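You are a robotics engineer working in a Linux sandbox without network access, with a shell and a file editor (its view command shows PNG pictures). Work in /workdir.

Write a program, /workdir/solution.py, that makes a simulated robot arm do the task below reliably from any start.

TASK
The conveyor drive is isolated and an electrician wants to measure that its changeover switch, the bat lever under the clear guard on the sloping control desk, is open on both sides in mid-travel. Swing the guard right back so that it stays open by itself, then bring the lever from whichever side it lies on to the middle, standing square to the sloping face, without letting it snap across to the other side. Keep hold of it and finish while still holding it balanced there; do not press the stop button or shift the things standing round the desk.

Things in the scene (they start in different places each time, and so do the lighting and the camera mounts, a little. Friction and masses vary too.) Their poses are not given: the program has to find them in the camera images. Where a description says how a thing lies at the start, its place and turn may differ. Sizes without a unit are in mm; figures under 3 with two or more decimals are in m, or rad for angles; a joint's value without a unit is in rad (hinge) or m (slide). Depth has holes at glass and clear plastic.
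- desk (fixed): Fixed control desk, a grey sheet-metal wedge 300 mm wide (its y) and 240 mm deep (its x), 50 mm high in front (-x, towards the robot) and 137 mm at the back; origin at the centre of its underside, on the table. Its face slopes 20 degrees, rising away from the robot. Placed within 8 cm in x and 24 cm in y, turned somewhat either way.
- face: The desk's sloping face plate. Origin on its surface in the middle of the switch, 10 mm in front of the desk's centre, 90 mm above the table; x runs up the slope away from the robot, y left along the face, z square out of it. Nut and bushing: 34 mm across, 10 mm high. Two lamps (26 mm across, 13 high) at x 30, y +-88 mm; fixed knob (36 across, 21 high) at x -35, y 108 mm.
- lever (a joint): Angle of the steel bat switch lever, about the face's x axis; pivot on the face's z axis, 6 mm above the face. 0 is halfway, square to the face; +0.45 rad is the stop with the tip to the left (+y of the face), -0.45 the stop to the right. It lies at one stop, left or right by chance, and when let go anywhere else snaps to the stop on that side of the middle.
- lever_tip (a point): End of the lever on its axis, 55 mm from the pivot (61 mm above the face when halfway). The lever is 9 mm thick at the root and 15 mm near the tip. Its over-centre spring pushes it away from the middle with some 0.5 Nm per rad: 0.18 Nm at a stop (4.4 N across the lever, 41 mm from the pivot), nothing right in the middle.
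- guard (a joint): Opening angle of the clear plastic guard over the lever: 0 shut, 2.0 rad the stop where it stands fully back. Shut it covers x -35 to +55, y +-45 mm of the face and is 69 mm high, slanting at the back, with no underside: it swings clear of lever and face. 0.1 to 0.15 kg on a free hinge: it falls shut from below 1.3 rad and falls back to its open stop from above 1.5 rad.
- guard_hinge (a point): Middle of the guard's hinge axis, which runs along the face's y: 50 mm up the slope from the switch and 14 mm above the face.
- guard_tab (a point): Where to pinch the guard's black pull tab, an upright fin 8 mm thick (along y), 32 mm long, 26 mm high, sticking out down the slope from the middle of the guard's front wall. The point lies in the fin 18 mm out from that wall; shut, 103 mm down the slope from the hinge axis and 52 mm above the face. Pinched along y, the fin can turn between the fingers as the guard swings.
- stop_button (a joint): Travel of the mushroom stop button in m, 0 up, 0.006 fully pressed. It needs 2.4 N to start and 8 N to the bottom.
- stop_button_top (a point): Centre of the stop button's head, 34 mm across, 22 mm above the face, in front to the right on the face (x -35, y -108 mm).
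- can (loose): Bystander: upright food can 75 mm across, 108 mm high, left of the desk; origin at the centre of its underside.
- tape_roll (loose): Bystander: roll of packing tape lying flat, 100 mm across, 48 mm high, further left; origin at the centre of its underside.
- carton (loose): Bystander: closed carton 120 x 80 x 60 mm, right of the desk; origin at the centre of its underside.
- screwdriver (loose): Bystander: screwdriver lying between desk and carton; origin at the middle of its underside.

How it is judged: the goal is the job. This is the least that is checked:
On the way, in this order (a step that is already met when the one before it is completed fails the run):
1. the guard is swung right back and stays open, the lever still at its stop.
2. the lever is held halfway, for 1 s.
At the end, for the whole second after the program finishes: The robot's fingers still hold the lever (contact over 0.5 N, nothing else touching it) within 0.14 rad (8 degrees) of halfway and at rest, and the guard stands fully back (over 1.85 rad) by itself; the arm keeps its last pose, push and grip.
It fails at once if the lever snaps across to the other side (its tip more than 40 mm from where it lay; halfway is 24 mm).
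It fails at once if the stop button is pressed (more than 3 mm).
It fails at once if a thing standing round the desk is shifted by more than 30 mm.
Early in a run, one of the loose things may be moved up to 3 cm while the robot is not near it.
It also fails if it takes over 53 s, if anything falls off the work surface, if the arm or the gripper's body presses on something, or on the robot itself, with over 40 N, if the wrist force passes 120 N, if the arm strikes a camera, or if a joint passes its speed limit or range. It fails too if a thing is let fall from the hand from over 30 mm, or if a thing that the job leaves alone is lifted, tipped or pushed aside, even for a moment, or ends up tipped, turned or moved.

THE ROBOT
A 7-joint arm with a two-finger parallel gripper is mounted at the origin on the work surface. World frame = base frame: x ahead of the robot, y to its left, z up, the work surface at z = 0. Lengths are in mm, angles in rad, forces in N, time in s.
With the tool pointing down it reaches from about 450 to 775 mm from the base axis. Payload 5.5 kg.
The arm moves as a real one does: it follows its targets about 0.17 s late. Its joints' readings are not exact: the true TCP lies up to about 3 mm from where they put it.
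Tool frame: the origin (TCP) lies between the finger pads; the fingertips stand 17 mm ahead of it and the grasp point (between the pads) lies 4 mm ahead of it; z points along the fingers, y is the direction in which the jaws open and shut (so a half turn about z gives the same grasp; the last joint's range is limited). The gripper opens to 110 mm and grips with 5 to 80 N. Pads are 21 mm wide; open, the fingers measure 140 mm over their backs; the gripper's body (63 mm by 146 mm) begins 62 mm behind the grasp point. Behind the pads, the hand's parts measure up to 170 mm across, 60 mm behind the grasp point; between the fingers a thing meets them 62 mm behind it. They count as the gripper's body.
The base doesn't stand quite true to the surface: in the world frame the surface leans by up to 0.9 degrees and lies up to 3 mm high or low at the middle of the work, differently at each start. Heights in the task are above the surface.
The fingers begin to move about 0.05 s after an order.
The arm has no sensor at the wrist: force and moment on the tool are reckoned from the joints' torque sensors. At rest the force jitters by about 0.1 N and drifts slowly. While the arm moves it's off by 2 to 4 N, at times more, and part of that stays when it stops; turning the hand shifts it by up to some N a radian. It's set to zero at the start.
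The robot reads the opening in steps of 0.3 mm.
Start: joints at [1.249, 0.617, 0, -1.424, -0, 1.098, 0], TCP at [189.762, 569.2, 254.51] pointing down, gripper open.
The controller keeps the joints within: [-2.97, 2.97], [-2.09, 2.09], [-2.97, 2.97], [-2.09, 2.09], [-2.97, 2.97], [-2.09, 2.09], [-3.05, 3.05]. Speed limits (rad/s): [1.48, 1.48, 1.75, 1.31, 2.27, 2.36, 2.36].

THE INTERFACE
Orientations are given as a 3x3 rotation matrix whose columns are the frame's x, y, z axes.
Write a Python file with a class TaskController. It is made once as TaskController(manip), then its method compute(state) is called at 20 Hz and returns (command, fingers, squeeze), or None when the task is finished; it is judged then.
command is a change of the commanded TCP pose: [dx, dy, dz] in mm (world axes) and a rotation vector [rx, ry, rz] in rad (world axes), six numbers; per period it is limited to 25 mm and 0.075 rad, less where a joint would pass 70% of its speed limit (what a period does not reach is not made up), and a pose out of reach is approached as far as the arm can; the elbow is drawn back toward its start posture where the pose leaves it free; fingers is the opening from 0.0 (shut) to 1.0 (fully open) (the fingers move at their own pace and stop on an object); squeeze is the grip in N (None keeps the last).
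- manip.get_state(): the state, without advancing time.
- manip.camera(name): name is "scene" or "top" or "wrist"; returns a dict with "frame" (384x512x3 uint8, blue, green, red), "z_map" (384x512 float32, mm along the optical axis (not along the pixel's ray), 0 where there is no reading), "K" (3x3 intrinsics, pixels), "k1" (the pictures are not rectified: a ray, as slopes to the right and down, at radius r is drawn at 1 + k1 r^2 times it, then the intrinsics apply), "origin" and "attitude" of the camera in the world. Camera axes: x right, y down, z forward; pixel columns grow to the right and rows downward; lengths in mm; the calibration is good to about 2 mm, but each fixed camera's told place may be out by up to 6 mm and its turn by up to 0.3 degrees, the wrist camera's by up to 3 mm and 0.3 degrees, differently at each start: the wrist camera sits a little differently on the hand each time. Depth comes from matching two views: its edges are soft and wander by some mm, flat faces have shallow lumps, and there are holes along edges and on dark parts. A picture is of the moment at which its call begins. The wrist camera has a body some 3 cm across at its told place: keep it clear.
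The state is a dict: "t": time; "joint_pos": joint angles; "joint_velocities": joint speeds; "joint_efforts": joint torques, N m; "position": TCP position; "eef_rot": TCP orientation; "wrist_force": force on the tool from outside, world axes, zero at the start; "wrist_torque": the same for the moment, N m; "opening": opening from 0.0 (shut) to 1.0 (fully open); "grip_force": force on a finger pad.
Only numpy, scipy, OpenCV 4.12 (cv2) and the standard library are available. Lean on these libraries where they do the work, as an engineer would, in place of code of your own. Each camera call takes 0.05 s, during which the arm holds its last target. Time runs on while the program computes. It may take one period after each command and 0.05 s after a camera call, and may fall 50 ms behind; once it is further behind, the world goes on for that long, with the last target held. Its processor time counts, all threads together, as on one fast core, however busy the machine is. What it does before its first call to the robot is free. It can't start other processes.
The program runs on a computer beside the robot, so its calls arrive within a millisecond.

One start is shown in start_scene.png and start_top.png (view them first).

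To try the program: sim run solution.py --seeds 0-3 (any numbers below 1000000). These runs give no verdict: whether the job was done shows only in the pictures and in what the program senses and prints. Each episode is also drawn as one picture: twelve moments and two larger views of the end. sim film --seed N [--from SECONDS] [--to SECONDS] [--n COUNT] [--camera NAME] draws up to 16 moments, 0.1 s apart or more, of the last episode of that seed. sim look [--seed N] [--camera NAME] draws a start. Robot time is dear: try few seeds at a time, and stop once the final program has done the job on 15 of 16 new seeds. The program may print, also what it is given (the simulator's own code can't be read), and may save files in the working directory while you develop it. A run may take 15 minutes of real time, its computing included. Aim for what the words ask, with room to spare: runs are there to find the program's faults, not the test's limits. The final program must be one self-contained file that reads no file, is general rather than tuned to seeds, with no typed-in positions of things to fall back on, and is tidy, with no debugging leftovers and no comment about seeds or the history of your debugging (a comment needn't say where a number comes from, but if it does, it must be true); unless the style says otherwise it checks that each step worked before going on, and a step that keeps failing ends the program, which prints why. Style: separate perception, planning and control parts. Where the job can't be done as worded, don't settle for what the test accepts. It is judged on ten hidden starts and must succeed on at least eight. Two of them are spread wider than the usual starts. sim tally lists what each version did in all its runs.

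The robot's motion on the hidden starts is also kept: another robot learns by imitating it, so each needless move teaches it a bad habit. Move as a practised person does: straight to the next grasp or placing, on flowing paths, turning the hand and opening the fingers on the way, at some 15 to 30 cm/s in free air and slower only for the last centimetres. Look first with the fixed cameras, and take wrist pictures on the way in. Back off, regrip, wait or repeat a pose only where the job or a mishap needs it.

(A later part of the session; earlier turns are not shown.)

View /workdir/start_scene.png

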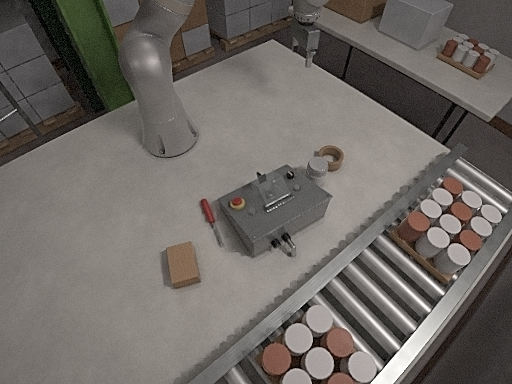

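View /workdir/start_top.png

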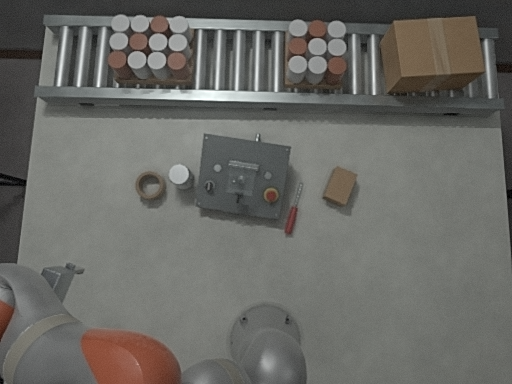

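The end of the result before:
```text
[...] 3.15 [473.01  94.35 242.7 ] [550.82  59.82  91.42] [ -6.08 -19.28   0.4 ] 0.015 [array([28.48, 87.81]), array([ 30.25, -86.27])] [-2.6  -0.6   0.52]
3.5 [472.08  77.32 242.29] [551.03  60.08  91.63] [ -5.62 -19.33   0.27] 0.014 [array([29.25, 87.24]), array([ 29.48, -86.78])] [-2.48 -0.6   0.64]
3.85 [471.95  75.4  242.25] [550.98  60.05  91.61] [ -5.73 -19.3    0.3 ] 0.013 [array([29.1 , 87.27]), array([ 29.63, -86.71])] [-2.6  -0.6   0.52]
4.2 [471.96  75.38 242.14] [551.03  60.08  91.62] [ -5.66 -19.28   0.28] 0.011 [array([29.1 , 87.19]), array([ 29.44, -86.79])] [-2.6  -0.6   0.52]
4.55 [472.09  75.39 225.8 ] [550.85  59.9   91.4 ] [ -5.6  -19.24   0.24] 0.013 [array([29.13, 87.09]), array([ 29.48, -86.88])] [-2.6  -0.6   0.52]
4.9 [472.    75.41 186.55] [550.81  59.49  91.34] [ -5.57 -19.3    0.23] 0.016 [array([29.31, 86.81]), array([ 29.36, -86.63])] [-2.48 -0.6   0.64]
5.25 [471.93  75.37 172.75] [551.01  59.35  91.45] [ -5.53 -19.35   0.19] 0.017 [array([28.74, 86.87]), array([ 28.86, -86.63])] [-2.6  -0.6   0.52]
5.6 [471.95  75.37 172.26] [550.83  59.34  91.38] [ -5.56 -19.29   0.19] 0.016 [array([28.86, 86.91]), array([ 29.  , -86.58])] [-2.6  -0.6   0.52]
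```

```bash
cd /workdir; cat > p_tail.py <<'E'


def switch_is_uncovered(view, face):
    """Whether depth is read round the switch, as it is not through the clear guard."""
    x, y = np.mgrid[-30:1:5, -35:36:5].reshape(2, -1)
    depth = view.depth_at(face.to_world(np.column_stack([x, y, np.zeros(len(x))])))
    depth = depth[np.isfinite(depth)]
    return len(depth) > 20 and np.mean(depth > 0) > 0.6


# ----------------------------------------------------------------------------- planning

TAB_GRASP = np.array([-58.0, 0.0, 53.0])    # far enough out for the pads to turn clear of the wall
LEVER_GRASP = np.array([0.0, 0.0, 52.0])    # the thick end of the upright lever
GUARD_SWING = 1.96                          # just short of the open stop
TAB_GAP, LEVER_GAP = 34.0, 84.0             # the latter takes in the lever at either stop
TOOL_ON_FACE = np.diag([-1.0, 1.0, -1.0])   # into the face, jaws along y, camera up the slope

Waypoint = namedtuple("Waypoint", "pose gap")


def ease(share):
    share = np.clip(share, 0.0, 1.0)
    return share * share * (3 - 2 * share)


def bezier(points, u):
    a, b, c, d = points
    return (1 - u) ** 3 * a + 3 * u * (1 - u) ** 2 * b + 3 * u * u * (1 - u) * c + u ** 3 * d


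def turned(start, end, share):
    """The axes a share of the way from one orientation to another."""
    turn = Rotation.from_matrix(end @ start.T).as_rotvec()
    return Rotation.from_rotvec(share * turn).as_matrix() @ start


def tool_at(face, point, axes):
    """The tool pose that puts the grasp point on a point of the face frame."""
    return Pose(face.to_world(point) - GRASP_AHEAD * axes[:, 2], axes)


def grasp_pose(face, point):
    """A grasp with the jaws along the face's y, as square to the face as the arm can reach."""
    for lean in np.radians(np.arange(0.0, 30.0, 0.5)):
        pose = tool_at(face, point, face.axes @ Rotation.from_euler("y", lean).as_matrix()
                       @ TOOL_ON_FACE)
        wrists = pose.origin - np.outer(WRIST_TO_TCP + np.arange(0, 130, 20), pose.axes[:, 2])
        if np.linalg.norm(wrists - SHOULDER, axis=1).min() > LEAST_REACH:
            return pose
    raise StepFailed("the desk stands too near the robot to be reached")


def pace(curve, speed, speed_up=600.0, slow_down=260.0):
    """Parameter u and share of the way along curve(u), once per period, from rest to rest."""
    u = np.linspace(0.0, 1.0, 200)
    steps = np.linalg.norm(np.diff(curve(u[:, None]), axis=0), axis=1)
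    way = np.append(0.0, np.cumsum(steps))
    v = np.minimum(speed, np.sqrt(2 * np.minimum(speed_up * way, slow_down * (way[-1] - way))))
    times = np.append(0.0, np.cumsum(2 * steps / (v[1:] + v[:-1] + 1e-9)))
    ticks = np.linspace(0.0, times[-1], int(times[-1] / PERIOD) + 2)[1:]
    return zip(np.interp(ticks, times, u), np.interp(ticks, times, way / max(way[-1], 1e-9)))


def plan_approach(start, goal):
    """Sweep round the base, level with the start, and come down along the fingers."""
    def polar(point):
        return np.array([np.hypot(point[0], point[1]), np.arctan2(point[1], point[0]), point[2]])

    above = goal.origin - 130.0 * goal.axes[:, 2]
    controls = [polar(p) for p in (start.pose.origin, above, above, goal.origin)]

    def curve(u):
        radius, bearing, height = np.moveaxis(bezier(controls, u), -1, 0)
        return np.stack([radius * np.cos(bearing), radius * np.sin(bearing), height], -1)

    return [Waypoint(Pose(curve(u), turned(start.pose.axes, goal.axes, ease(share / 0.88))),
                     start.gap + (TAB_GAP - start.gap) * ease(share / 0.8))
            for u, share in pace(curve, 280.0)]


def retarget(path, goal):
    """Bend the rest of a path smoothly so that it ends at a corrected goal."""
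    end = path[-1].pose
    bent = []
    for k, (pose, gap) in enumerate(path):
        share = ease((k + 1) / max(0.6 * len(path), 1))
        axes = turned(np.eye(3), goal.axes @ end.axes.T, share) @ pose.axes
        bent.append(Waypoint(Pose(pose.origin + share * (goal.origin - end.origin), axes), gap))
    return bent


def plan_swing(face, start, end_axes):
    """Carry the pinched tab round the hinge, letting it turn between the pads."""
    x, y, z = face.to_local(start.pose.to_world([0.0, 0.0, GRASP_AHEAD])) - HINGE

    def curve(u):
        cos, sin = np.cos(u * GUARD_SWING), np.sin(u * GUARD_SWING)
        return HINGE + cos * np.array([x, 0, z]) + sin * np.array([z, 0, -x]) + [0, y, 0]

    return [Waypoint(tool_at(face, curve(u), turned(start.pose.axes, end_axes, ease(share))),
                     start.gap) for u, share in pace(curve, 160.0, speed_up=400.0)]


def plan_to_lever(face, start, goal):
    """Lift off the tab, pass over the open guard's rim and come down astride the lever."""
    here = face.to_local(start.pose.origin)
    there = face.to_local(goal.origin)
    controls = [here, here + [-20.0, 0.0, 38.0], there + [0.0, 0.0, 92.0], there]
    return [Waypoint(Pose(face.to_world(bezier(controls, u)),
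                          turned(start.pose.axes, goal.axes, ease(share))),
                     start.gap + (LEVER_GAP - start.gap) * ease(share / 0.5))
            for u, share in pace(lambda u: bezier(controls, u), 200.0)]


def plan_line(start, end):
    """A short straight move that keeps the hand's turn and opening."""
    def curve(u):
        return start.pose.origin + u * (end - start.pose.origin)

    return [Waypoint(Pose(curve(u), start.pose.axes), start.gap) for u, _ in pace(curve, 150.0)]


def plan_jaws(start, gap, speed):
    """Bring the jaws to a gap at a set speed, with the hand still."""
    count = int(abs(gap - start.gap) / (speed * PERIOD)) + 2
    return [Waypoint(start.pose, g) for g in np.linspace(start.gap, gap, count)[1:]]


# ------------------------------------------------------------------------------ control

ATTEMPTS = 3
TAB_SQUEEZE, LEVER_SQUEEZE = 8.0, 20.0
LOOK_DISTANCES = (95.0, 45.0)       # wrist pictures are taken this far from the tab
MAX_STEP, MAX_TURN = 18.0, 0.05     # per period, inside what the arm will carry out in full
FORCE_LIMIT = 30.0
BALANCE_FORCE = 0.6                 # the spring's push with the lever some 0.05 rad off


class TaskController:
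    """Runs the job as a generator that yields one command per period."""

    def __init__(self, manip):
        self.manip = manip
        self.state = None
        self.target = None
        self.squeeze = TAB_SQUEEZE
        self.face = None
        self.camera_offset = np.zeros(3)
        self.job = self.run()

    def compute(self, state):
        self.state = state
        try:
            return next(self.job, None)
        except StepFailed as failure:
            print(f"Stopped at {state['t']:.1f} s: {failure}")
            return None

    # Sensing

    @property
    def tool(self):
        return Pose(np.asarray(self.state["position"]), np.asarray(self.state["eef_rot"]))

    @property
    def gap(self):
        return self.state["opening"] * JAW_TRAVEL

    def holds(self, thickness):
        return abs(self.gap - thickness) < 3.0 and self.state["grip_force"] > 2.0

    def wrist_view(self):
        return View(self.manip.camera("wrist"), self.tool.axes @ self.camera_offset)

    def survey(self):
        """Find the desk with a fixed camera and the wrist camera's place on the hand."""
        try:
            self.face = find_desk(View(self.manip.camera("top")))
        except StepFailed:
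            self.face = find_desk(View(self.manip.camera("scene")))
        try:
            self.camera_offset = find_wrist_camera_offset(self.wrist_view(), self.tool, self.gap)
        except StepFailed as failure:
            print(f"Using the wrist camera's told place: {failure}")

    # Moving

    def step(self, waypoint):
        """The command that takes the arm's target towards a waypoint."""
        if np.linalg.norm(self.state["wrist_force"]) > FORCE_LIMIT:
            raise StepFailed("the hand has run into something")
        origin, axes = self.target.pose
        move = waypoint.pose.origin - origin
        turn = Rotation.from_matrix(waypoint.pose.axes @ axes.T).as_rotvec()
        scale = max(1.0, np.linalg.norm(move) / MAX_STEP, np.linalg.norm(turn) / MAX_TURN)
        move, turn = move / scale, turn / scale
        axes = Rotation.from_rotvec(turn).as_matrix() @ axes
        self.target = Waypoint(Pose(origin + move, axes), waypoint.gap)
        return np.concatenate([move, turn]), waypoint.gap / JAW_TRAVEL, self.squeeze

    def follow(self, path):
        for waypoint in path:
            yield self.step(waypoint)

    def hold_until(self, condition, timeout):
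        """Keep the target until a condition is met; returns whether it was."""
        deadline = self.state["t"] + timeout
        while not condition() and self.state["t"] < deadline:
            yield self.step(self.target)
        return condition()

    def arrive(self, tolerance):
        """Let the arm catch up with its target, making up any motion that it dropped."""
        goal = self.target

        def there():
            return np.linalg.norm(self.tool.origin - goal.pose.origin) < tolerance

        for _ in range(ATTEMPTS):
            if (yield from self.hold_until(there, 0.5)):
                return
            self.target = Waypoint(self.tool, goal.gap)
            yield self.step(goal)
        raise StepFailed("the arm does not reach its target")

    def mean_force(self, periods):
        forces = []
        for _ in range(periods):
            yield self.step(self.target)
            forces.append(self.state["wrist_force"])
        return np.mean(forces, axis=0)

    # The steps of the job

    def reach_tab(self):
        """Come down astride the tab, correcting the path from wrist pictures on the way."""
        path = plan_approach(self.target, grasp_pose(self.face, TAB_GRASP))
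        looks, seen = list(LOOK_DISTANCES), False
        while path:
            if looks and np.linalg.norm(self.tool.origin - path[-1].pose.origin) < looks[0]:
                looks.pop(0)
                try:
                    self.face = refine_face(self.wrist_view(), self.face)
                    seen = True
                except StepFailed:
                    if not looks and not seen:
                        raise
                # The picture takes a period, so one waypoint is passed over.
                path = retarget(path[1:] or path, grasp_pose(self.face, TAB_GRASP))
            yield self.step(path.pop(0))
        yield from self.arrive(2.0)

    def open_guard(self):
        self.squeeze = TAB_SQUEEZE
        yield from self.reach_tab()
        yield from self.follow(plan_jaws(self.target, 0.0, 90.0))
        if not (yield from self.hold_until(lambda: self.holds(TAB_THICKNESS), 1.0)):
            raise StepFailed("the fingers did not catch the guard's tab")
        lever_axes = grasp_pose(self.face, LEVER_GRASP).axes
        for waypoint in plan_swing(self.face, self.target, lever_axes):
            if self.gap < TAB_THICKNESS / 2:
                raise StepFailed("the guard's tab slipped out of the fingers")
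            yield self.step(waypoint)
        yield from self.hold_until(
            lambda: np.linalg.norm(self.tool.origin - self.target.pose.origin) < 2.0, 0.5)
        self.target = self.target._replace(gap=2.5 * TAB_THICKNESS)
        if not (yield from self.hold_until(lambda: self.gap > TAB_THICKNESS + 4, 1.0)):
            raise StepFailed("the fingers did not let go of the tab")

    def reach_lever(self):
        """Come down astride the lever, checking on the way that the guard has stayed open."""
        path = plan_to_lever(self.face, self.target, grasp_pose(self.face, LEVER_GRASP))
        checked = False
        while path:
            if not checked and self.face.to_local(self.tool.origin)[0] < 45.0:
                if not switch_is_uncovered(self.wrist_view(), self.face):
                    raise StepFailed("the guard did not stay open")
                checked, path = True, path[1:] or path
            yield self.step(path.pop(0))
        yield from self.arrive(0.5)

    def centre_lever(self):
        """Close the jaws about the switch's axis: one pad brings the lever up to the other."""
        self.squeeze = LEVER_SQUEEZE
        unloaded = yield from self.mean_force(4)
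        yield from self.follow(plan_jaws(self.target, 0.0, 55.0))
        if not (yield from self.hold_until(lambda: self.holds(LEVER_THICKNESS), 1.0)):
            raise StepFailed("the fingers did not catch the lever")
        yield from self.mean_force(6)
        push = ((yield from self.mean_force(20)) - unloaded) @ self.face.axes[:, 1]
        print(f"The lever is held halfway; its spring pushes with {push:+.2f} N.")

    def run(self):
        self.target = Waypoint(self.tool, self.gap)
        self.survey()
        yield from self.open_guard()
        yield from self.reach_lever()
        yield from self.centre_lever()
E
cat > dbg_tail.py <<'E'

import pickle as _pk
_TC=TaskController
class _M:
    def __init__(s,m): s.m=m; s.pics=[]; s.st=None
    def camera(s,n):
        c=s.m.camera(n); s.pics.append((n,s.st,c)); return c
    def get_state(s): return s.m.get_state()
class TaskController(_TC):
    def __init__(s,m):
        s.M=_M(m); super().__init__(s.M); s.log=[]
    def compute(s,st):
        s.M.st=st
        r=super().compute(st)
        g=s.job;names=[]
        while g is not None and hasattr(g,'gi_code'): names.append(g.gi_code.co_name); g=g.gi_yieldfrom
        s.log.append(dict(st=st,tp=tuple(s.target.pose),gap=s.target.gap,face=tuple(s.face) if s.face else None,ph='/'.join(names[1:])))
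        if r is None:
            s.M.camera('wrist');s.M.camera('scene');s.M.camera('top')
            n='/workdir/d/run_%d_%d.pkl'%tuple(s.face.origin[:2])
            _pk.dump(dict(log=s.log,pics=s.M.pics,off=s.camera_offset),open(n,'wb'))
            F=s.face
            print(n,'yaw',round(np.degrees(np.arctan2(F.axes[1,0],F.axes[0,0])),1),'off',s.camera_offset.round(1),'tcp',F.to_local(st['position']).round(1),'gap',round(s.gap,1),'q4min',round(min(l['st']['joint_pos'][3] for l in s.log),3))
        return r
E
cat > show.py <<'E'
import pickle,sys,numpy as np
np.set_printoptions(precision=1,suppress=True,linewidth=200)
d=pickle.load(open(sys.argv[1],'rb'));o,A=d['log'][-1]['face']
for l in d['log'][int(sys.argv[2])::int(sys.argv[3])]:
    s=l['st'];p=(s['position']+4*s['eef_rot'][:,2]-o)@A
    print('%.2f'%s['t'],p,'r%.1f'%np.hypot(p[0]-50,p[2]-14),'lag%.1f'%np.linalg.norm(l['tp'][0]-s['position']),'F',s['wrist_force']@A,'gap %.1f/%.1f g%.1f'%(s['opening']*110,l['gap'],s['grip_force']),l['ph'])
E
cat p_head.py p_tail.py > solution.py; cat solution.py dbg_tail.py > dbg.py; sim run dbg.py --seeds 0-1
```

```text
seed 0: ran (12.65 s)
  peaks (forces smoothed over 0.04 s; joint_speed as a share of its limit): {'wrist_N': 12.8, 'joint_speed': 0.43}
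  printed:
    The lever is held halfway; its spring pushes with -1.18 N.
    /workdir/d/run_502_-58.pkl yaw 0.4 off [-1.9  2.4  2.4] tcp [ 0.4 -0.  56. ] gap 14.1 q4min -2.069
seed 1: ran (12.15 s)
  peaks (forces smoothed over 0.04 s; joint_speed as a share of its limit): {'wrist_N': 12.26, 'joint_speed': 0.43}
  printed:
    The lever is held halfway; its spring pushes with +0.53 N.
    /workdir/d/run_552_57.pkl yaw -5.5 off [-1.6 -0.6  1.8] tcp [ 0.  0. 56.] gap 14.1 q4min -2.067
seed 0 drawn, picture: /workdir/pics/film_11_0.png
seed 1 drawn, picture: /workdir/pics/film_11_1.png
2 run
```

```bash
cd /workdir; python3 show.py d/run_502_-58.pkl 55 2;python3 show.py d/run_552_57.pkl 55 2
```

View /workdir/pics/film_11_0.png

```text
2.85 [ -0.8  77.3 151.4] r146.5 lag53.6 F [ 4.3 -5.4 -1.3] gap 33.9/34.0 g0.0 open_guard/reach_tab
2.95 [ -9.2  52.8 147.2] r145.8 lag48.1 F [ 5.2 -4.7  0.3] gap 33.9/34.0 g0.0 open_guard/reach_tab
3.05 [-18.8  32.4 139.6] r143.2 lag42.1 F [ 5.7 -5.6 -1.7] gap 33.9/34.0 g0.0 open_guard/reach_tab
3.20 [-32.1  13.  122.1] r135.7 lag36.3 F [ 2.9 -5.9 -1. ] gap 33.9/34.0 g0.0 open_guard/reach_tab
3.30 [-38.6   7.  108.1] r129.3 lag32.7 F [ 3.2 -5.  -1.4] gap 33.9/34.0 g0.0 open_guard/reach_tab
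3.40 [-44.7   3.6  93. ] r123.3 lag30.8 F [ 3.  -4.8 -0.9] gap 33.9/34.0 g0.0 open_guard/reach_tab
3.55 [-50.5   1.6  76.1] r118.2 lag19.2 F [ 3.4 -3.9 -0.4] gap 33.9/34.0 g0.0 open_guard/reach_tab
3.65 [-53.6   0.9  66.5] r116.2 lag12.7 F [ 3.6 -4.9 -2.4] gap 33.9/34.0 g0.0 open_guard/reach_tab
3.75 [-55.8   0.3  59.8] r115.3 lag7.1 F [ 3.2 -4.2 -2.8] gap 33.9/34.0 g0.0 open_guard/reach_tab
3.85 [-57.1   0.1  55.9] r115.0 lag3.0 F [ 3.8 -5.4 -1.1] gap 33.9/34.0 g0.0 open_guard/reach_tab/arrive/hold_until
3.95 [-57.8   0.   54. ] r114.9 lag1.0 F [ 3.6 -4.8 -0.9] gap 33.9/25.5 g0.0 open_guard/follow
4.05 [-58.   -0.1  53.3] r114.9 lag0.3 F [ 3.6 -4.3 -0.7] gap 27.6/17.0 g0.0 open_guard/follow
4.15 [-58.   -0.   53.1] r114.8 lag0.1 F [ 3.7 -4.1 -0.4] gap 19.4/8.5 g0.0 open_guard/follow
4.25 [-58.  -0.  53.] r114.8 lag0.0 F [ 3.9 -4.2 -0.6] gap 11.0/0.0 g0.0 open_guard/follow
4.35 [-58.   -0.4  53. ] r114.8 lag2.0 F [  2.5 -11.   -0.9] gap 7.8/0.0 g8.0 open_guard
4.45 [-57.9  -0.4  53.5] r114.9 lag7.2 F [  2.6 -10.4  -3.6] gap 7.8/0.0 g8.0 open_guard
4.55 [-57.   -0.3  55.7] r114.9 lag14.5 F [  2.3 -10.5  -3.6] gap 7.8/0.0 g8.0 open_guard
4.65 [-54.9  -0.3  60.9] r114.9 lag22.3 F [ -0.3 -10.9  -3.9] gap 7.8/0.0 g8.0 open_guard
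4.75 [-50.7  -0.2  69.1] r114.8 lag28.7 F [ -1.5 -10.4  -3.3] gap 7.8/0.0 g8.0 open_guard
4.85 [-43.8  -0.1  79.7] r114.5 lag31.7 F [-2.1 -9.4 -1.4] gap 7.8/0.0 g8.0 open_guard
4.95 [-34.3  -0.   90.9] r114.1 lag32.5 F [-1.7 -6.6 -1.3] gap 7.8/0.0 g8.0 open_guard
5.05 [-23.1   0.  101.4] r113.9 lag32.8 F [ 0.5 -5.2 -0.5] gap 7.8/0.0 g8.0 open_guard
5.15 [-10.4   0.1 110.4] r113.8 lag32.7 F [-0.  -4.  -0.3] gap 7.8/0.0 g8.0 open_guard
5.25 [  3.3   0.1 117.7] r113.7 lag32.7 F [ 1.  -3.4 -1.4] gap 7.8/0.0 g8.0 open_guard
5.35 [ 17.9   0.1 123.1] r113.7 lag32.7 F [ 1.5 -1.1 -0.7] gap 7.8/0.0 g8.0 open_guard
5.45 [ 33.1   0.2 126.4] r113.7 lag32.6 F [ 1.9 -1.7 -0.7] gap 7.8/0.0 g8.0 open_guard
5.55 [ 48.6   0.2 127.7] r113.7 lag32.6 F [ 2.2 -0.1 -0.8] gap 7.8/0.0 g8.0 open_guard
5.65 [ 64.1   0.2 126.8] r113.7 lag31.9 F [ 1.4 -1.3 -1.6] gap 7.8/0.0 g8.0 open_guard
5.75 [ 79.3   0.2 123.9] r113.8 lag29.0 F [ 2.6 -1.2 -1.3] gap 7.8/0.0 g8.0 open_guard
5.85 [ 92.9   0.1 119.5] r113.9 lag24.6 F [ 2.1 -1.4 -2.6] gap 7.8/0.0 g8.0 open_guard
5.95 [104.1   0.1 114.3] r114.0 lag19.7 F [ 2.  -3.6 -2.9] gap 7.8/0.0 g8.0 open_guard
6.05 [112.9   0.1 109.3] r114.2 lag14.6 F [ 1.  -3.  -2.2] gap 7.8/0.0 g8.0 open_guard
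6.15 [119.3   0.1 105. ] r114.4 lag9.2 F [ 2.2 -3.2 -2. ] gap 7.8/0.0 g8.0 open_guard
6.25 [123.4   0.1 101.8] r114.4 lag4.6 F [ 1.7 -4.3 -2.4] gap 7.8/0.0 g8.0 open_guard/hold_until
6.35 [125.5   0.  100. ] r114.5 lag1.8 F [ 1.9 -3.6 -2.2] gap 7.8/20.0 g8.0 open_guard/hold_until
6.45 [126.5   0.   99.4] r114.7 lag0.4 F [ 4.3 -4.4 -0.1] gap 14.7/20.0 g0.0 reach_lever
6.55 [126.9  -0.   99.3] r114.8 lag6.1 F [ 4.3 -4.5 -0.4] gap 19.4/20.9 g0.0 reach_lever
6.65 [126.    0.  100.7] r115.3 lag15.5 F [ 5.1 -4.3 -1.2] gap 20.7/26.4 g0.0 reach_lever
6.75 [122.4  -0.  105.2] r116.4 lag26.4 F [ 5.6 -3.9 -1.4] gap 24.8/40.9 g0.0 reach_lever
6.85 [114.1  -0.  112. ] r117.1 lag34.7 F [ 6.  -4.1 -1.7] gap 36.4/61.2 g0.0 reach_lever
6.95 [100.3  -0.1 118.8] r116.2 lag38.3 F [ 5.2 -5.2  0.7] gap 54.9/78.1 g0.0 reach_lever
7.05 [ 83.1  -0.2 123. ] r113.9 lag39.5 F [ 4.9 -5.1  0.7] gap 73.1/84.0 g0.0 reach_lever
7.15 [ 64.5  -0.1 123.4] r110.4 lag39.4 F [ 4.9 -5.2  1.5] gap 82.5/84.0 g0.0 reach_lever
7.25 [ 46.2  -0.1 119.5] r105.6 lag37.0 F [ 4.4 -5.5 -0.9] gap 83.7/84.0 g0.0 reach_lever
7.40 [ 23.7   0.  107.1] r96.8 lag31.6 F [ 3.5 -5.1 -0. ] gap 84.0/84.0 g0.0 reach_lever
7.50 [14.2 -0.  96.2] r89.7 lag27.7 F [ 5.1 -3.9  0.6] gap 84.0/84.0 g0.0 reach_lever
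7.60 [ 7.   0.  83.8] r82.0 lag21.9 F [ 4.7 -4.3 -1.1] gap 84.0/84.0 g0.0 reach_lever
7.70 [ 3.2 -0.  73.2] r75.5 lag16.6 F [ 4.3 -4.1 -0.9] gap 84.0/84.0 g0.0 reach_lever
7.80 [ 1.2 -0.  64.7] r70.3 lag11.4 F [ 4.5 -4.1 -0.7] gap 84.0/84.0 g0.0 reach_lever
7.90 [ 0.4 -0.  58.4] r66.6 lag6.5 F [ 5.  -4.3 -0.3] gap 84.0/84.0 g0.0 reach_lever
8.00 [ 0.1  0.  54.7] r64.4 lag2.7 F [ 4.5 -4.8  0.2] gap 84.0/84.0 g0.0 reach_lever/arrive/hold_until
8.10 [ 0.  -0.  52.9] r63.3 lag0.9 F [ 5.2 -4.  -0.2] gap 84.0/84.0 g0.0 reach_lever/arrive/hold_until
8.20 [-0.  -0.  52.3] r63.0 lag0.3 F [ 5.  -4.5  0.2] gap 84.0/84.0 g0.0 centre_lever/mean_force
8.30 [-0.  -0.  52.1] r62.9 lag0.1 F [ 4.9 -4.5  0.5] gap 84.0/84.0 g0.0 centre_lever/mean_force
8.40 [-0.  -0.1 52. ] r62.8 lag0.1 F [ 4.7 -4.6  0.7] gap 84.0/78.6 g0.0 centre_lever/follow
8.50 [-0. -0. 52.] r62.8 lag0.0 F [ 4.9 -4.5  0.7] gap 80.0/73.2 g0.0 centre_lever/follow
8.60 [ 0. -0. 52.] r62.8 lag0.0 F [ 4.8 -4.6  0.8] gap 74.6/67.7 g0.0 centre_lever/follow
8.70 [ 0. -0. 52.] r62.8 lag0.0 F [ 4.8 -4.5  0.7] gap 69.3/62.3 g0.0 centre_lever/follow
8.80 [-0. -0. 52.] r62.8 lag0.0 F [ 4.8 -4.6  0.8] gap 63.7/56.9 g0.0 centre_lever/follow
8.90 [ 0. -0. 52.] r62.8 lag0.0 F [ 4.6 -4.9  0.7] gap 58.3/51.5 g0.2 centre_lever/follow
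9.00 [ 0.1 -0.6 52.1] r62.8 lag0.6 F [  3.5 -14.5  10.3] gap 53.0/46.1 g4.6 centre_lever/follow
9.10 [ 0.2 -0.6 52.1] r62.7 lag0.6 F [  4.  -12.    7.7] gap 47.7/40.6 g3.5 centre_lever/follow
9.20 [ 0.2 -0.4 52.1] r62.7 lag0.5 F [  4.4 -10.4   6.1] gap 42.0/35.2 g2.6 centre_lever/follow
9.30 [ 0.1 -0.3 52.1] r62.7 lag0.3 F [ 4.6 -9.   4.9] gap 36.7/29.8 g1.9 centre_lever/follow
9.40 [ 0.1 -0.3 52.1] r62.7 lag0.3 F [ 4.6 -7.8  3.3] gap 31.4/24.4 g1.3 centre_lever/follow
9.50 [ 0.1 -0.1 52. ] r62.8 lag0.2 F [ 4.4 -6.8  2.1] gap 25.7/19.0 g0.8 centre_lever/follow
9.60 [ 0.  -0.1 52. ] r62.8 lag0.1 F [ 4.4 -6.   1.4] gap 20.4/13.5 g0.3 centre_lever/follow
9.70 [ 0. -0. 52.] r62.8 lag0.0 F [ 4.4 -5.   0.6] gap 15.1/8.1 g0.4 centre_lever/follow
9.80 [ 0. -0. 52.] r62.8 lag0.0 F [ 4.4 -5.7  0.4] gap 14.1/2.7 g20.0 centre_lever/follow
9.90 [ 0. -0. 52.] r62.8 lag0.0 F [ 4.3 -5.7  0.5] gap 14.1/0.0 g20.0 centre_lever/mean_force
10.00 [ 0. -0. 52.] r62.8 lag0.0 F [ 4.4 -5.8  0.5] gap 14.1/0.0 g20.0 centre_lever/mean_force
10.10 [ 0. -0. 52.] r62.8 lag0.0 F [ 4.4 -5.8  0.6] gap 14.1/0.0 g20.0 centre_lever/mean_force
10.20 [ 0. -0. 52.] r62.8 lag0.0 F [ 4.4 -5.8  0.6] gap 14.1/0.0 g20.0 centre_lever/mean_force
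10.30 [-0. -0. 52.] r62.8 lag0.0 F [ 4.4 -5.8  0.6] gap 14.1/0.0 g20.0 centre_lever/mean_force
10.40 [-0. -0. 52.] r62.8 lag0.0 F [ 4.4 -5.7  0.6] gap 14.1/0.0 g20.0 centre_lever/mean_force
10.50 [-0. -0. 52.] r62.8 lag0.0 F [ 4.4 -5.7  0.6] gap 14.1/0.0 g20.0 centre_lever/mean_force
10.60 [-0. -0. 52.] r62.8 lag0.0 F [ 4.6 -5.7  0.7] gap 14.1/0.0 g20.0 centre_lever/mean_force
10.70 [ 0. -0. 52.] r62.8 lag0.0 F [ 4.5 -5.7  0.5] gap 14.1/0.0 g20.0 centre_lever/mean_force
10.80 [ 0. -0. 52.] r62.8 lag0.0 F [ 4.4 -5.7  0.5] gap 14.1/0.0 g20.0 centre_lever/mean_force
10.90 [-0. -0. 52.] r62.8 lag0.0 F [ 4.5 -5.7  0.7] gap 14.1/0.0 g20.0 centre_lever/mean_force
11.00 [ 0. -0. 52.] r62.8 lag0.0 F [ 4.5 -5.7  0.5] gap 14.1/0.0 g20.0 centre_lever/mean_force
11.10 [ 0. -0. 52.] r62.8 lag0.0 F [ 4.4 -5.9  0.6] gap 14.1/0.0 g20.0 centre_lever/mean_force
11.20 [ 0. -0. 52.] r62.8 lag0.0 F [ 4.5 -5.8  0.6] gap 14.1/0.0 g20.0 
2.90 [-59.9   9.6  92.8] r135.3 lag29.9 F [-6.8  0.8  1.2] gap 33.9/34.0 g0.0 open_guard/reach_tab
3.05 [-58.7   4.5  76.2] r125.2 lag18.6 F [-4.5  1.   2.4] gap 33.9/34.0 g0.0 open_guard/reach_tab
3.15 [-57.7   2.   66.8] r120.0 lag12.4 F [-4.9  1.3  0.8] gap 33.9/34.0 g0.0 open_guard/reach_tab
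3.25 [-57.6   0.7  60. ] r117.0 lag7.0 F [-4.6  0.5  0.1] gap 33.9/34.0 g0.0 open_guard/reach_tab
3.35 [-57.8   0.2  55.9] r115.7 lag2.9 F [-5.9  0.4  1.5] gap 33.9/34.0 g0.0 open_guard/reach_tab/arrive/hold_until
3.45 [-58.    0.1  54. ] r115.1 lag1.0 F [-5.7  0.9  2.3] gap 33.9/25.5 g0.0 open_guard/follow
3.55 [-58.    0.   53.3] r114.9 lag0.3 F [-5.1  1.4  1.6] gap 27.6/17.0 g0.0 open_guard/follow
3.65 [-58.    0.   53.1] r114.8 lag0.1 F [-5.2  1.3  1.6] gap 19.4/8.5 g0.0 open_guard/follow
3.75 [-58.  -0.  53.] r114.8 lag0.0 F [-5.2  1.4  1.5] gap 11.0/0.0 g0.0 open_guard/follow
3.85 [-58.   -0.3  53. ] r114.8 lag2.0 F [-5.3 -4.   2.9] gap 7.8/0.0 g8.0 open_guard
3.95 [-57.9  -0.3  53.4] r114.9 lag7.3 F [-4.9 -3.2 -1.1] gap 7.8/0.0 g8.0 open_guard
4.05 [-57.1  -0.3  55.7] r114.9 lag14.5 F [-6.3 -2.8 -2.2] gap 7.8/0.0 g8.0 open_guard
4.15 [-54.9  -0.2  60.8] r114.9 lag22.4 F [-7.3 -2.7 -2.3] gap 7.8/0.0 g8.0 open_guard
4.25 [-50.7  -0.2  69. ] r114.7 lag28.8 F [-9.6 -3.  -1. ] gap 7.8/0.0 g8.0 open_guard
4.35 [-43.8  -0.1  79.6] r114.5 lag31.7 F [-12.3  -2.1   0.5] gap 7.8/0.0 g8.0 open_guard
4.45 [-34.4  -0.1  90.9] r114.2 lag32.7 F [-10.   -3.5   1.1] gap 7.8/0.0 g8.0 open_guard
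4.55 [-23.1  -0.  101.3] r113.9 lag32.8 F [-8.8 -0.6  0.9] gap 7.8/0.0 g8.0 open_guard
4.65 [-10.4  -0.  110.4] r113.7 lag32.8 F [-8.1 -2.2  0.9] gap 7.8/0.0 g8.0 open_guard
4.75 [  3.3  -0.  117.7] r113.7 lag32.7 F [-7.  -1.1  0.7] gap 7.8/0.0 g8.0 open_guard
4.85 [ 17.9  -0.  123.1] r113.7 lag32.7 F [-6.4 -2.4  0.9] gap 7.8/0.0 g8.0 open_guard
4.95 [ 33.1   0.  126.4] r113.7 lag32.7 F [-7.3 -1.5 -0.8] gap 7.8/0.0 g8.0 open_guard
5.05 [ 48.6   0.  127.7] r113.7 lag32.7 F [-7.9 -0.2  0.6] gap 7.8/0.0 g8.0 open_guard
5.15 [ 64.1  -0.  126.9] r113.7 lag32.0 F [-7.3 -0.3  0.5] gap 7.8/0.0 g8.0 open_guard
5.25 [ 79.3  -0.  124. ] r113.8 lag29.0 F [-8.1 -0.4 -0.4] gap 7.8/0.0 g8.0 open_guard
5.35 [ 92.9  -0.1 119.5] r113.9 lag24.6 F [-7.9 -2.2 -0.8] gap 7.8/0.0 g8.0 open_guard
5.45 [104.1  -0.1 114.3] r114.0 lag19.7 F [-8.8 -2.6 -0.8] gap 7.8/0.0 g8.0 open_guard
5.55 [112.8  -0.1 109.2] r114.1 lag14.6 F [-8.4 -1.2 -2. ] gap 7.8/0.0 g8.0 open_guard
5.65 [119.2  -0.2 104.9] r114.2 lag9.2 F [-9.8 -1.6 -1.3] gap 7.8/0.0 g8.0 open_guard
5.75 [123.3  -0.1 101.7] r114.3 lag4.6 F [-8.7 -1.8 -0.6] gap 7.8/0.0 g8.0 open_guard/hold_until
5.85 [125.4  -0.2  99.9] r114.3 lag1.9 F [-9.4 -2.3 -1. ] gap 7.8/20.0 g8.0 open_guard/hold_until
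5.95 [126.5  -0.1  99.4] r114.6 lag0.4 F [-6.7  0.5  1.8] gap 14.7/20.0 g0.0 reach_lever
6.05 [126.9   0.   99.3] r114.8 lag6.1 F [-6.7  0.2  1.5] gap 19.4/20.9 g0.0 reach_lever
6.15 [126.   -0.  100.7] r115.3 lag15.5 F [-6.4  0.4  0.5] gap 20.7/26.4 g0.0 reach_lever
6.25 [122.4   0.  105.2] r116.4 lag26.4 F [-5.1  0.8  0.4] gap 24.8/40.9 g0.0 reach_lever
6.35 [114.1  -0.1 112. ] r117.1 lag34.7 F [-4.9 -0.2  0.3] gap 36.4/61.2 g0.0 reach_lever
6.45 [100.3   0.1 118.8] r116.3 lag38.4 F [-3.7  0.9  1.4] gap 54.9/78.1 g0.0 reach_lever
6.55 [ 83.1   0.1 123. ] r113.9 lag39.5 F [-3.8  1.8  1.3] gap 73.1/84.0 g0.0 reach_lever
6.65 [ 64.6   0.1 123.5] r110.4 lag39.4 F [-4.4  1.5  2.4] gap 82.5/84.0 g0.0 reach_lever
6.75 [ 46.2   0.1 119.5] r105.6 lag37.0 F [-5.5 -0.   2. ] gap 83.7/84.0 g0.0 reach_lever
6.90 [ 23.7   0.1 107.1] r96.8 lag31.6 F [-6.6  0.4  0.5] gap 84.0/84.0 g0.0 reach_lever
7.00 [14.1  0.1 96.3] r89.7 lag27.8 F [-4.2  0.3  1.7] gap 84.0/84.0 g0.0 reach_lever
7.10 [ 7.   0.1 83.9] r82.0 lag21.9 F [-6.7 -0.2  1.4] gap 84.0/84.0 g0.0 reach_lever
7.20 [ 3.2  0.1 73.2] r75.5 lag16.6 F [-6.1 -0.4  1.1] gap 84.0/84.0 g0.0 reach_lever
7.30 [ 1.3  0.  64.7] r70.3 lag11.4 F [-6.3  0.1  1. ] gap 84.0/84.0 g0.0 reach_lever
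7.40 [ 0.5  0.  58.5] r66.6 lag6.5 F [-5.4 -0.   1.2] gap 84.0/84.0 g0.0 reach_lever
7.50 [ 0.1 -0.  54.7] r64.4 lag2.7 F [-6.5  0.7  1.7] gap 84.0/84.0 g0.0 reach_lever/arrive/hold_until
7.60 [ 0.   0.  52.9] r63.3 lag0.9 F [-6.1  0.6  1.8] gap 84.0/84.0 g0.0 reach_lever/arrive/hold_until
7.70 [ 0.  -0.  52.3] r63.0 lag0.3 F [-5.5  0.4  1.8] gap 84.0/84.0 g0.0 centre_lever/mean_force
7.80 [ 0.   0.  52.1] r62.9 lag0.1 F [-5.3  0.4  2.3] gap 84.0/84.0 g0.0 centre_lever/mean_force
7.90 [ 0.  0. 52.] r62.8 lag0.0 F [-5.3  0.4  2.1] gap 84.0/78.6 g0.0 centre_lever/follow
8.00 [ 0.  0. 52.] r62.8 lag0.0 F [-5.2  0.4  2.3] gap 80.0/73.2 g0.0 centre_lever/follow
8.10 [ 0.  0. 52.] r62.8 lag0.0 F [-5.2  0.3  2.3] gap 74.6/67.7 g0.0 centre_lever/follow
8.20 [ 0.  0. 52.] r62.8 lag0.0 F [-5.2  0.4  2.1] gap 69.3/62.3 g0.0 centre_lever/follow
8.30 [ 0.  0. 52.] r62.8 lag0.0 F [-5.2  0.3  2.2] gap 63.7/56.9 g0.0 centre_lever/follow
8.40 [ 0.  0. 52.] r62.8 lag0.0 F [-5.2  0.3  2.2] gap 58.3/51.5 g0.0 centre_lever/follow
8.50 [ 0.1  0.2 52. ] r62.8 lag0.2 F [-5.7  7.5  7.6] gap 53.0/46.1 g3.6 centre_lever/follow
8.60 [ 0.2  0.7 52.2] r62.7 lag0.7 F [-6.1  8.5 10.2] gap 47.7/40.6 g4.1 centre_lever/follow
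8.70 [ 0.2  0.5 52.1] r62.7 lag0.6 F [-5.6  6.2  8.1] gap 42.3/35.2 g3.1 centre_lever/follow
8.80 [ 0.2  0.4 52.1] r62.7 lag0.5 F [-5.5  5.   6.6] gap 36.7/29.8 g2.3 centre_lever/follow
8.90 [ 0.1  0.3 52.1] r62.7 lag0.3 F [-5.3  3.7  5.6] gap 31.4/24.4 g1.7 centre_lever/follow
9.00 [ 0.1  0.2 52.1] r62.7 lag0.3 F [-5.5  2.6  4.3] gap 26.0/19.0 g1.1 centre_lever/follow
9.10 [ 0.1  0.1 52. ] r62.8 lag0.1 F [-5.5  1.5  3.2] gap 20.4/13.5 g0.6 centre_lever/follow
9.20 [ 0.   0.1 52. ] r62.8 lag0.1 F [-5.4  0.5  2.5] gap 15.1/8.1 g0.2 centre_lever/follow
9.30 [ 0.1  0.1 52. ] r62.8 lag0.1 F [-5.4  0.9  3.7] gap 14.1/2.7 g20.0 centre_lever/follow
9.40 [ 0.   0.1 52. ] r62.8 lag0.1 F [-5.5  0.9  3.6] gap 14.1/0.0 g20.0 centre_lever/mean_force
9.50 [ 0.   0.1 52. ] r62.8 lag0.1 F [-5.5  1.   3.7] gap 14.1/0.0 g20.0 centre_lever/mean_force
9.60 [ 0.  0. 52.] r62.8 lag0.1 F [-5.4  0.9  3.7] gap 14.1/0.0 g20.0 centre_lever/mean_force
9.70 [ 0.1  0.1 52. ] r62.8 lag0.1 F [-5.5  1.   3.7] gap 14.1/0.0 g20.0 centre_lever/mean_force
9.80 [ 0.   0.1 52. ] r62.8 lag0.1 F [-5.5  0.9  3.8] gap 14.1/0.0 g20.0 centre_lever/mean_force
9.90 [ 0.   0.1 52. ] r62.8 lag0.1 F [-5.5  0.9  3.7] gap 14.1/0.0 g20.0 centre_lever/mean_force
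10.00 [ 0.   0.1 52. ] r62.8 lag0.1 F [-5.5  0.9  3.7] gap 14.1/0.0 g20.0 centre_lever/mean_force
10.10 [ 0.  0. 52.] r62.8 lag0.1 F [-5.6  1.   3.7] gap 14.1/0.0 g20.0 centre_lever/mean_force
10.20 [ 0.   0.1 52. ] r62.8 lag0.1 F [-5.4  0.8  3.7] gap 14.1/0.0 g20.0 centre_lever/mean_force
10.30 [ 0.1  0.1 52. ] r62.8 lag0.1 F [-5.5  0.9  3.8] gap 14.1/0.0 g20.0 centre_lever/mean_force
10.40 [ 0.   0.1 52. ] r62.8 lag0.1 F [-5.4  1.   3.7] gap 14.1/0.0 g20.0 centre_lever/mean_force
10.50 [ 0.   0.1 52. ] r62.8 lag0.1 F [-5.5  0.9  3.8] gap 14.1/0.0 g20.0 centre_lever/mean_force
10.60 [ 0.1  0.1 52. ] r62.8 lag0.1 F [-5.4  0.9  3.7] gap 14.1/0.0 g20.0 centre_lever/mean_force
10.70 [ 0.  0. 52.] r62.8 lag0.1 F [-5.4  0.9  3.8] gap 14.1/0.0 g20.0
```

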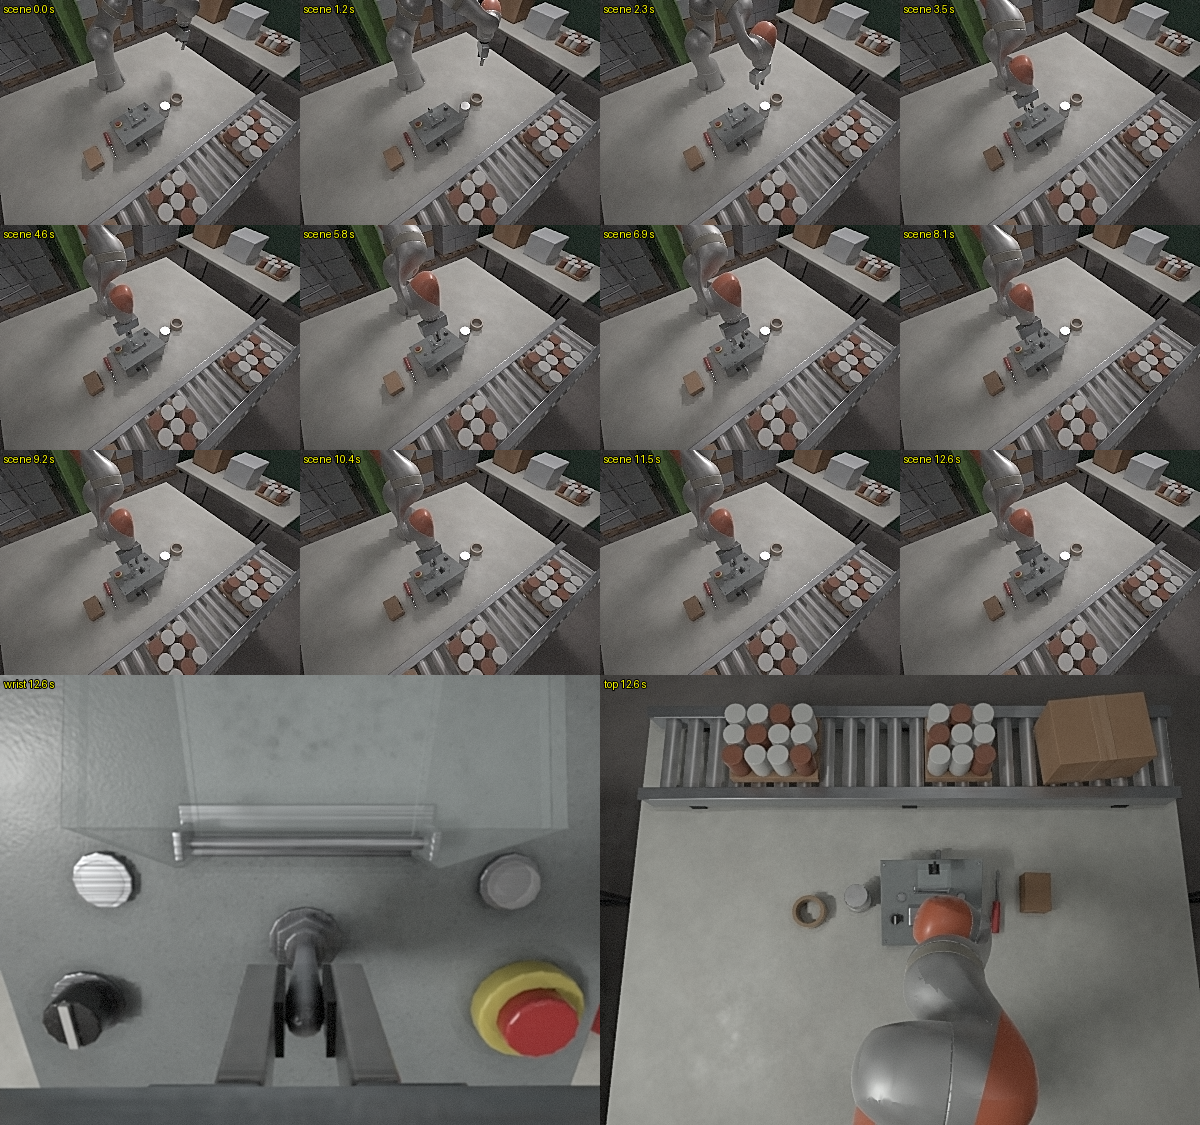

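```bash
cd /workdir; cat > pv.py <<'E'
import pickle,sys,cv2,numpy as np
rows=[]
for f in sys.argv[1:]:
    d=pickle.load(open(f,'rb'));W=[c for n,s,c in d['pics'] if n=='wrist']
    r=[]
    for c in (W[3],W[-1]):
        z=c['z_map'];h=cv2.applyColorMap(np.clip((z-80)*1.1,0,255).astype('u1'),cv2.COLORMAP_TURBO);h[z==0]=0
        r+=[c['frame'],h]
    rows.append(np.hstack(r))
cv2.imwrite('a.png',np.vstack(rows))
E
python3 pv.py d/run*.pkl
```

View /workdir/a.png

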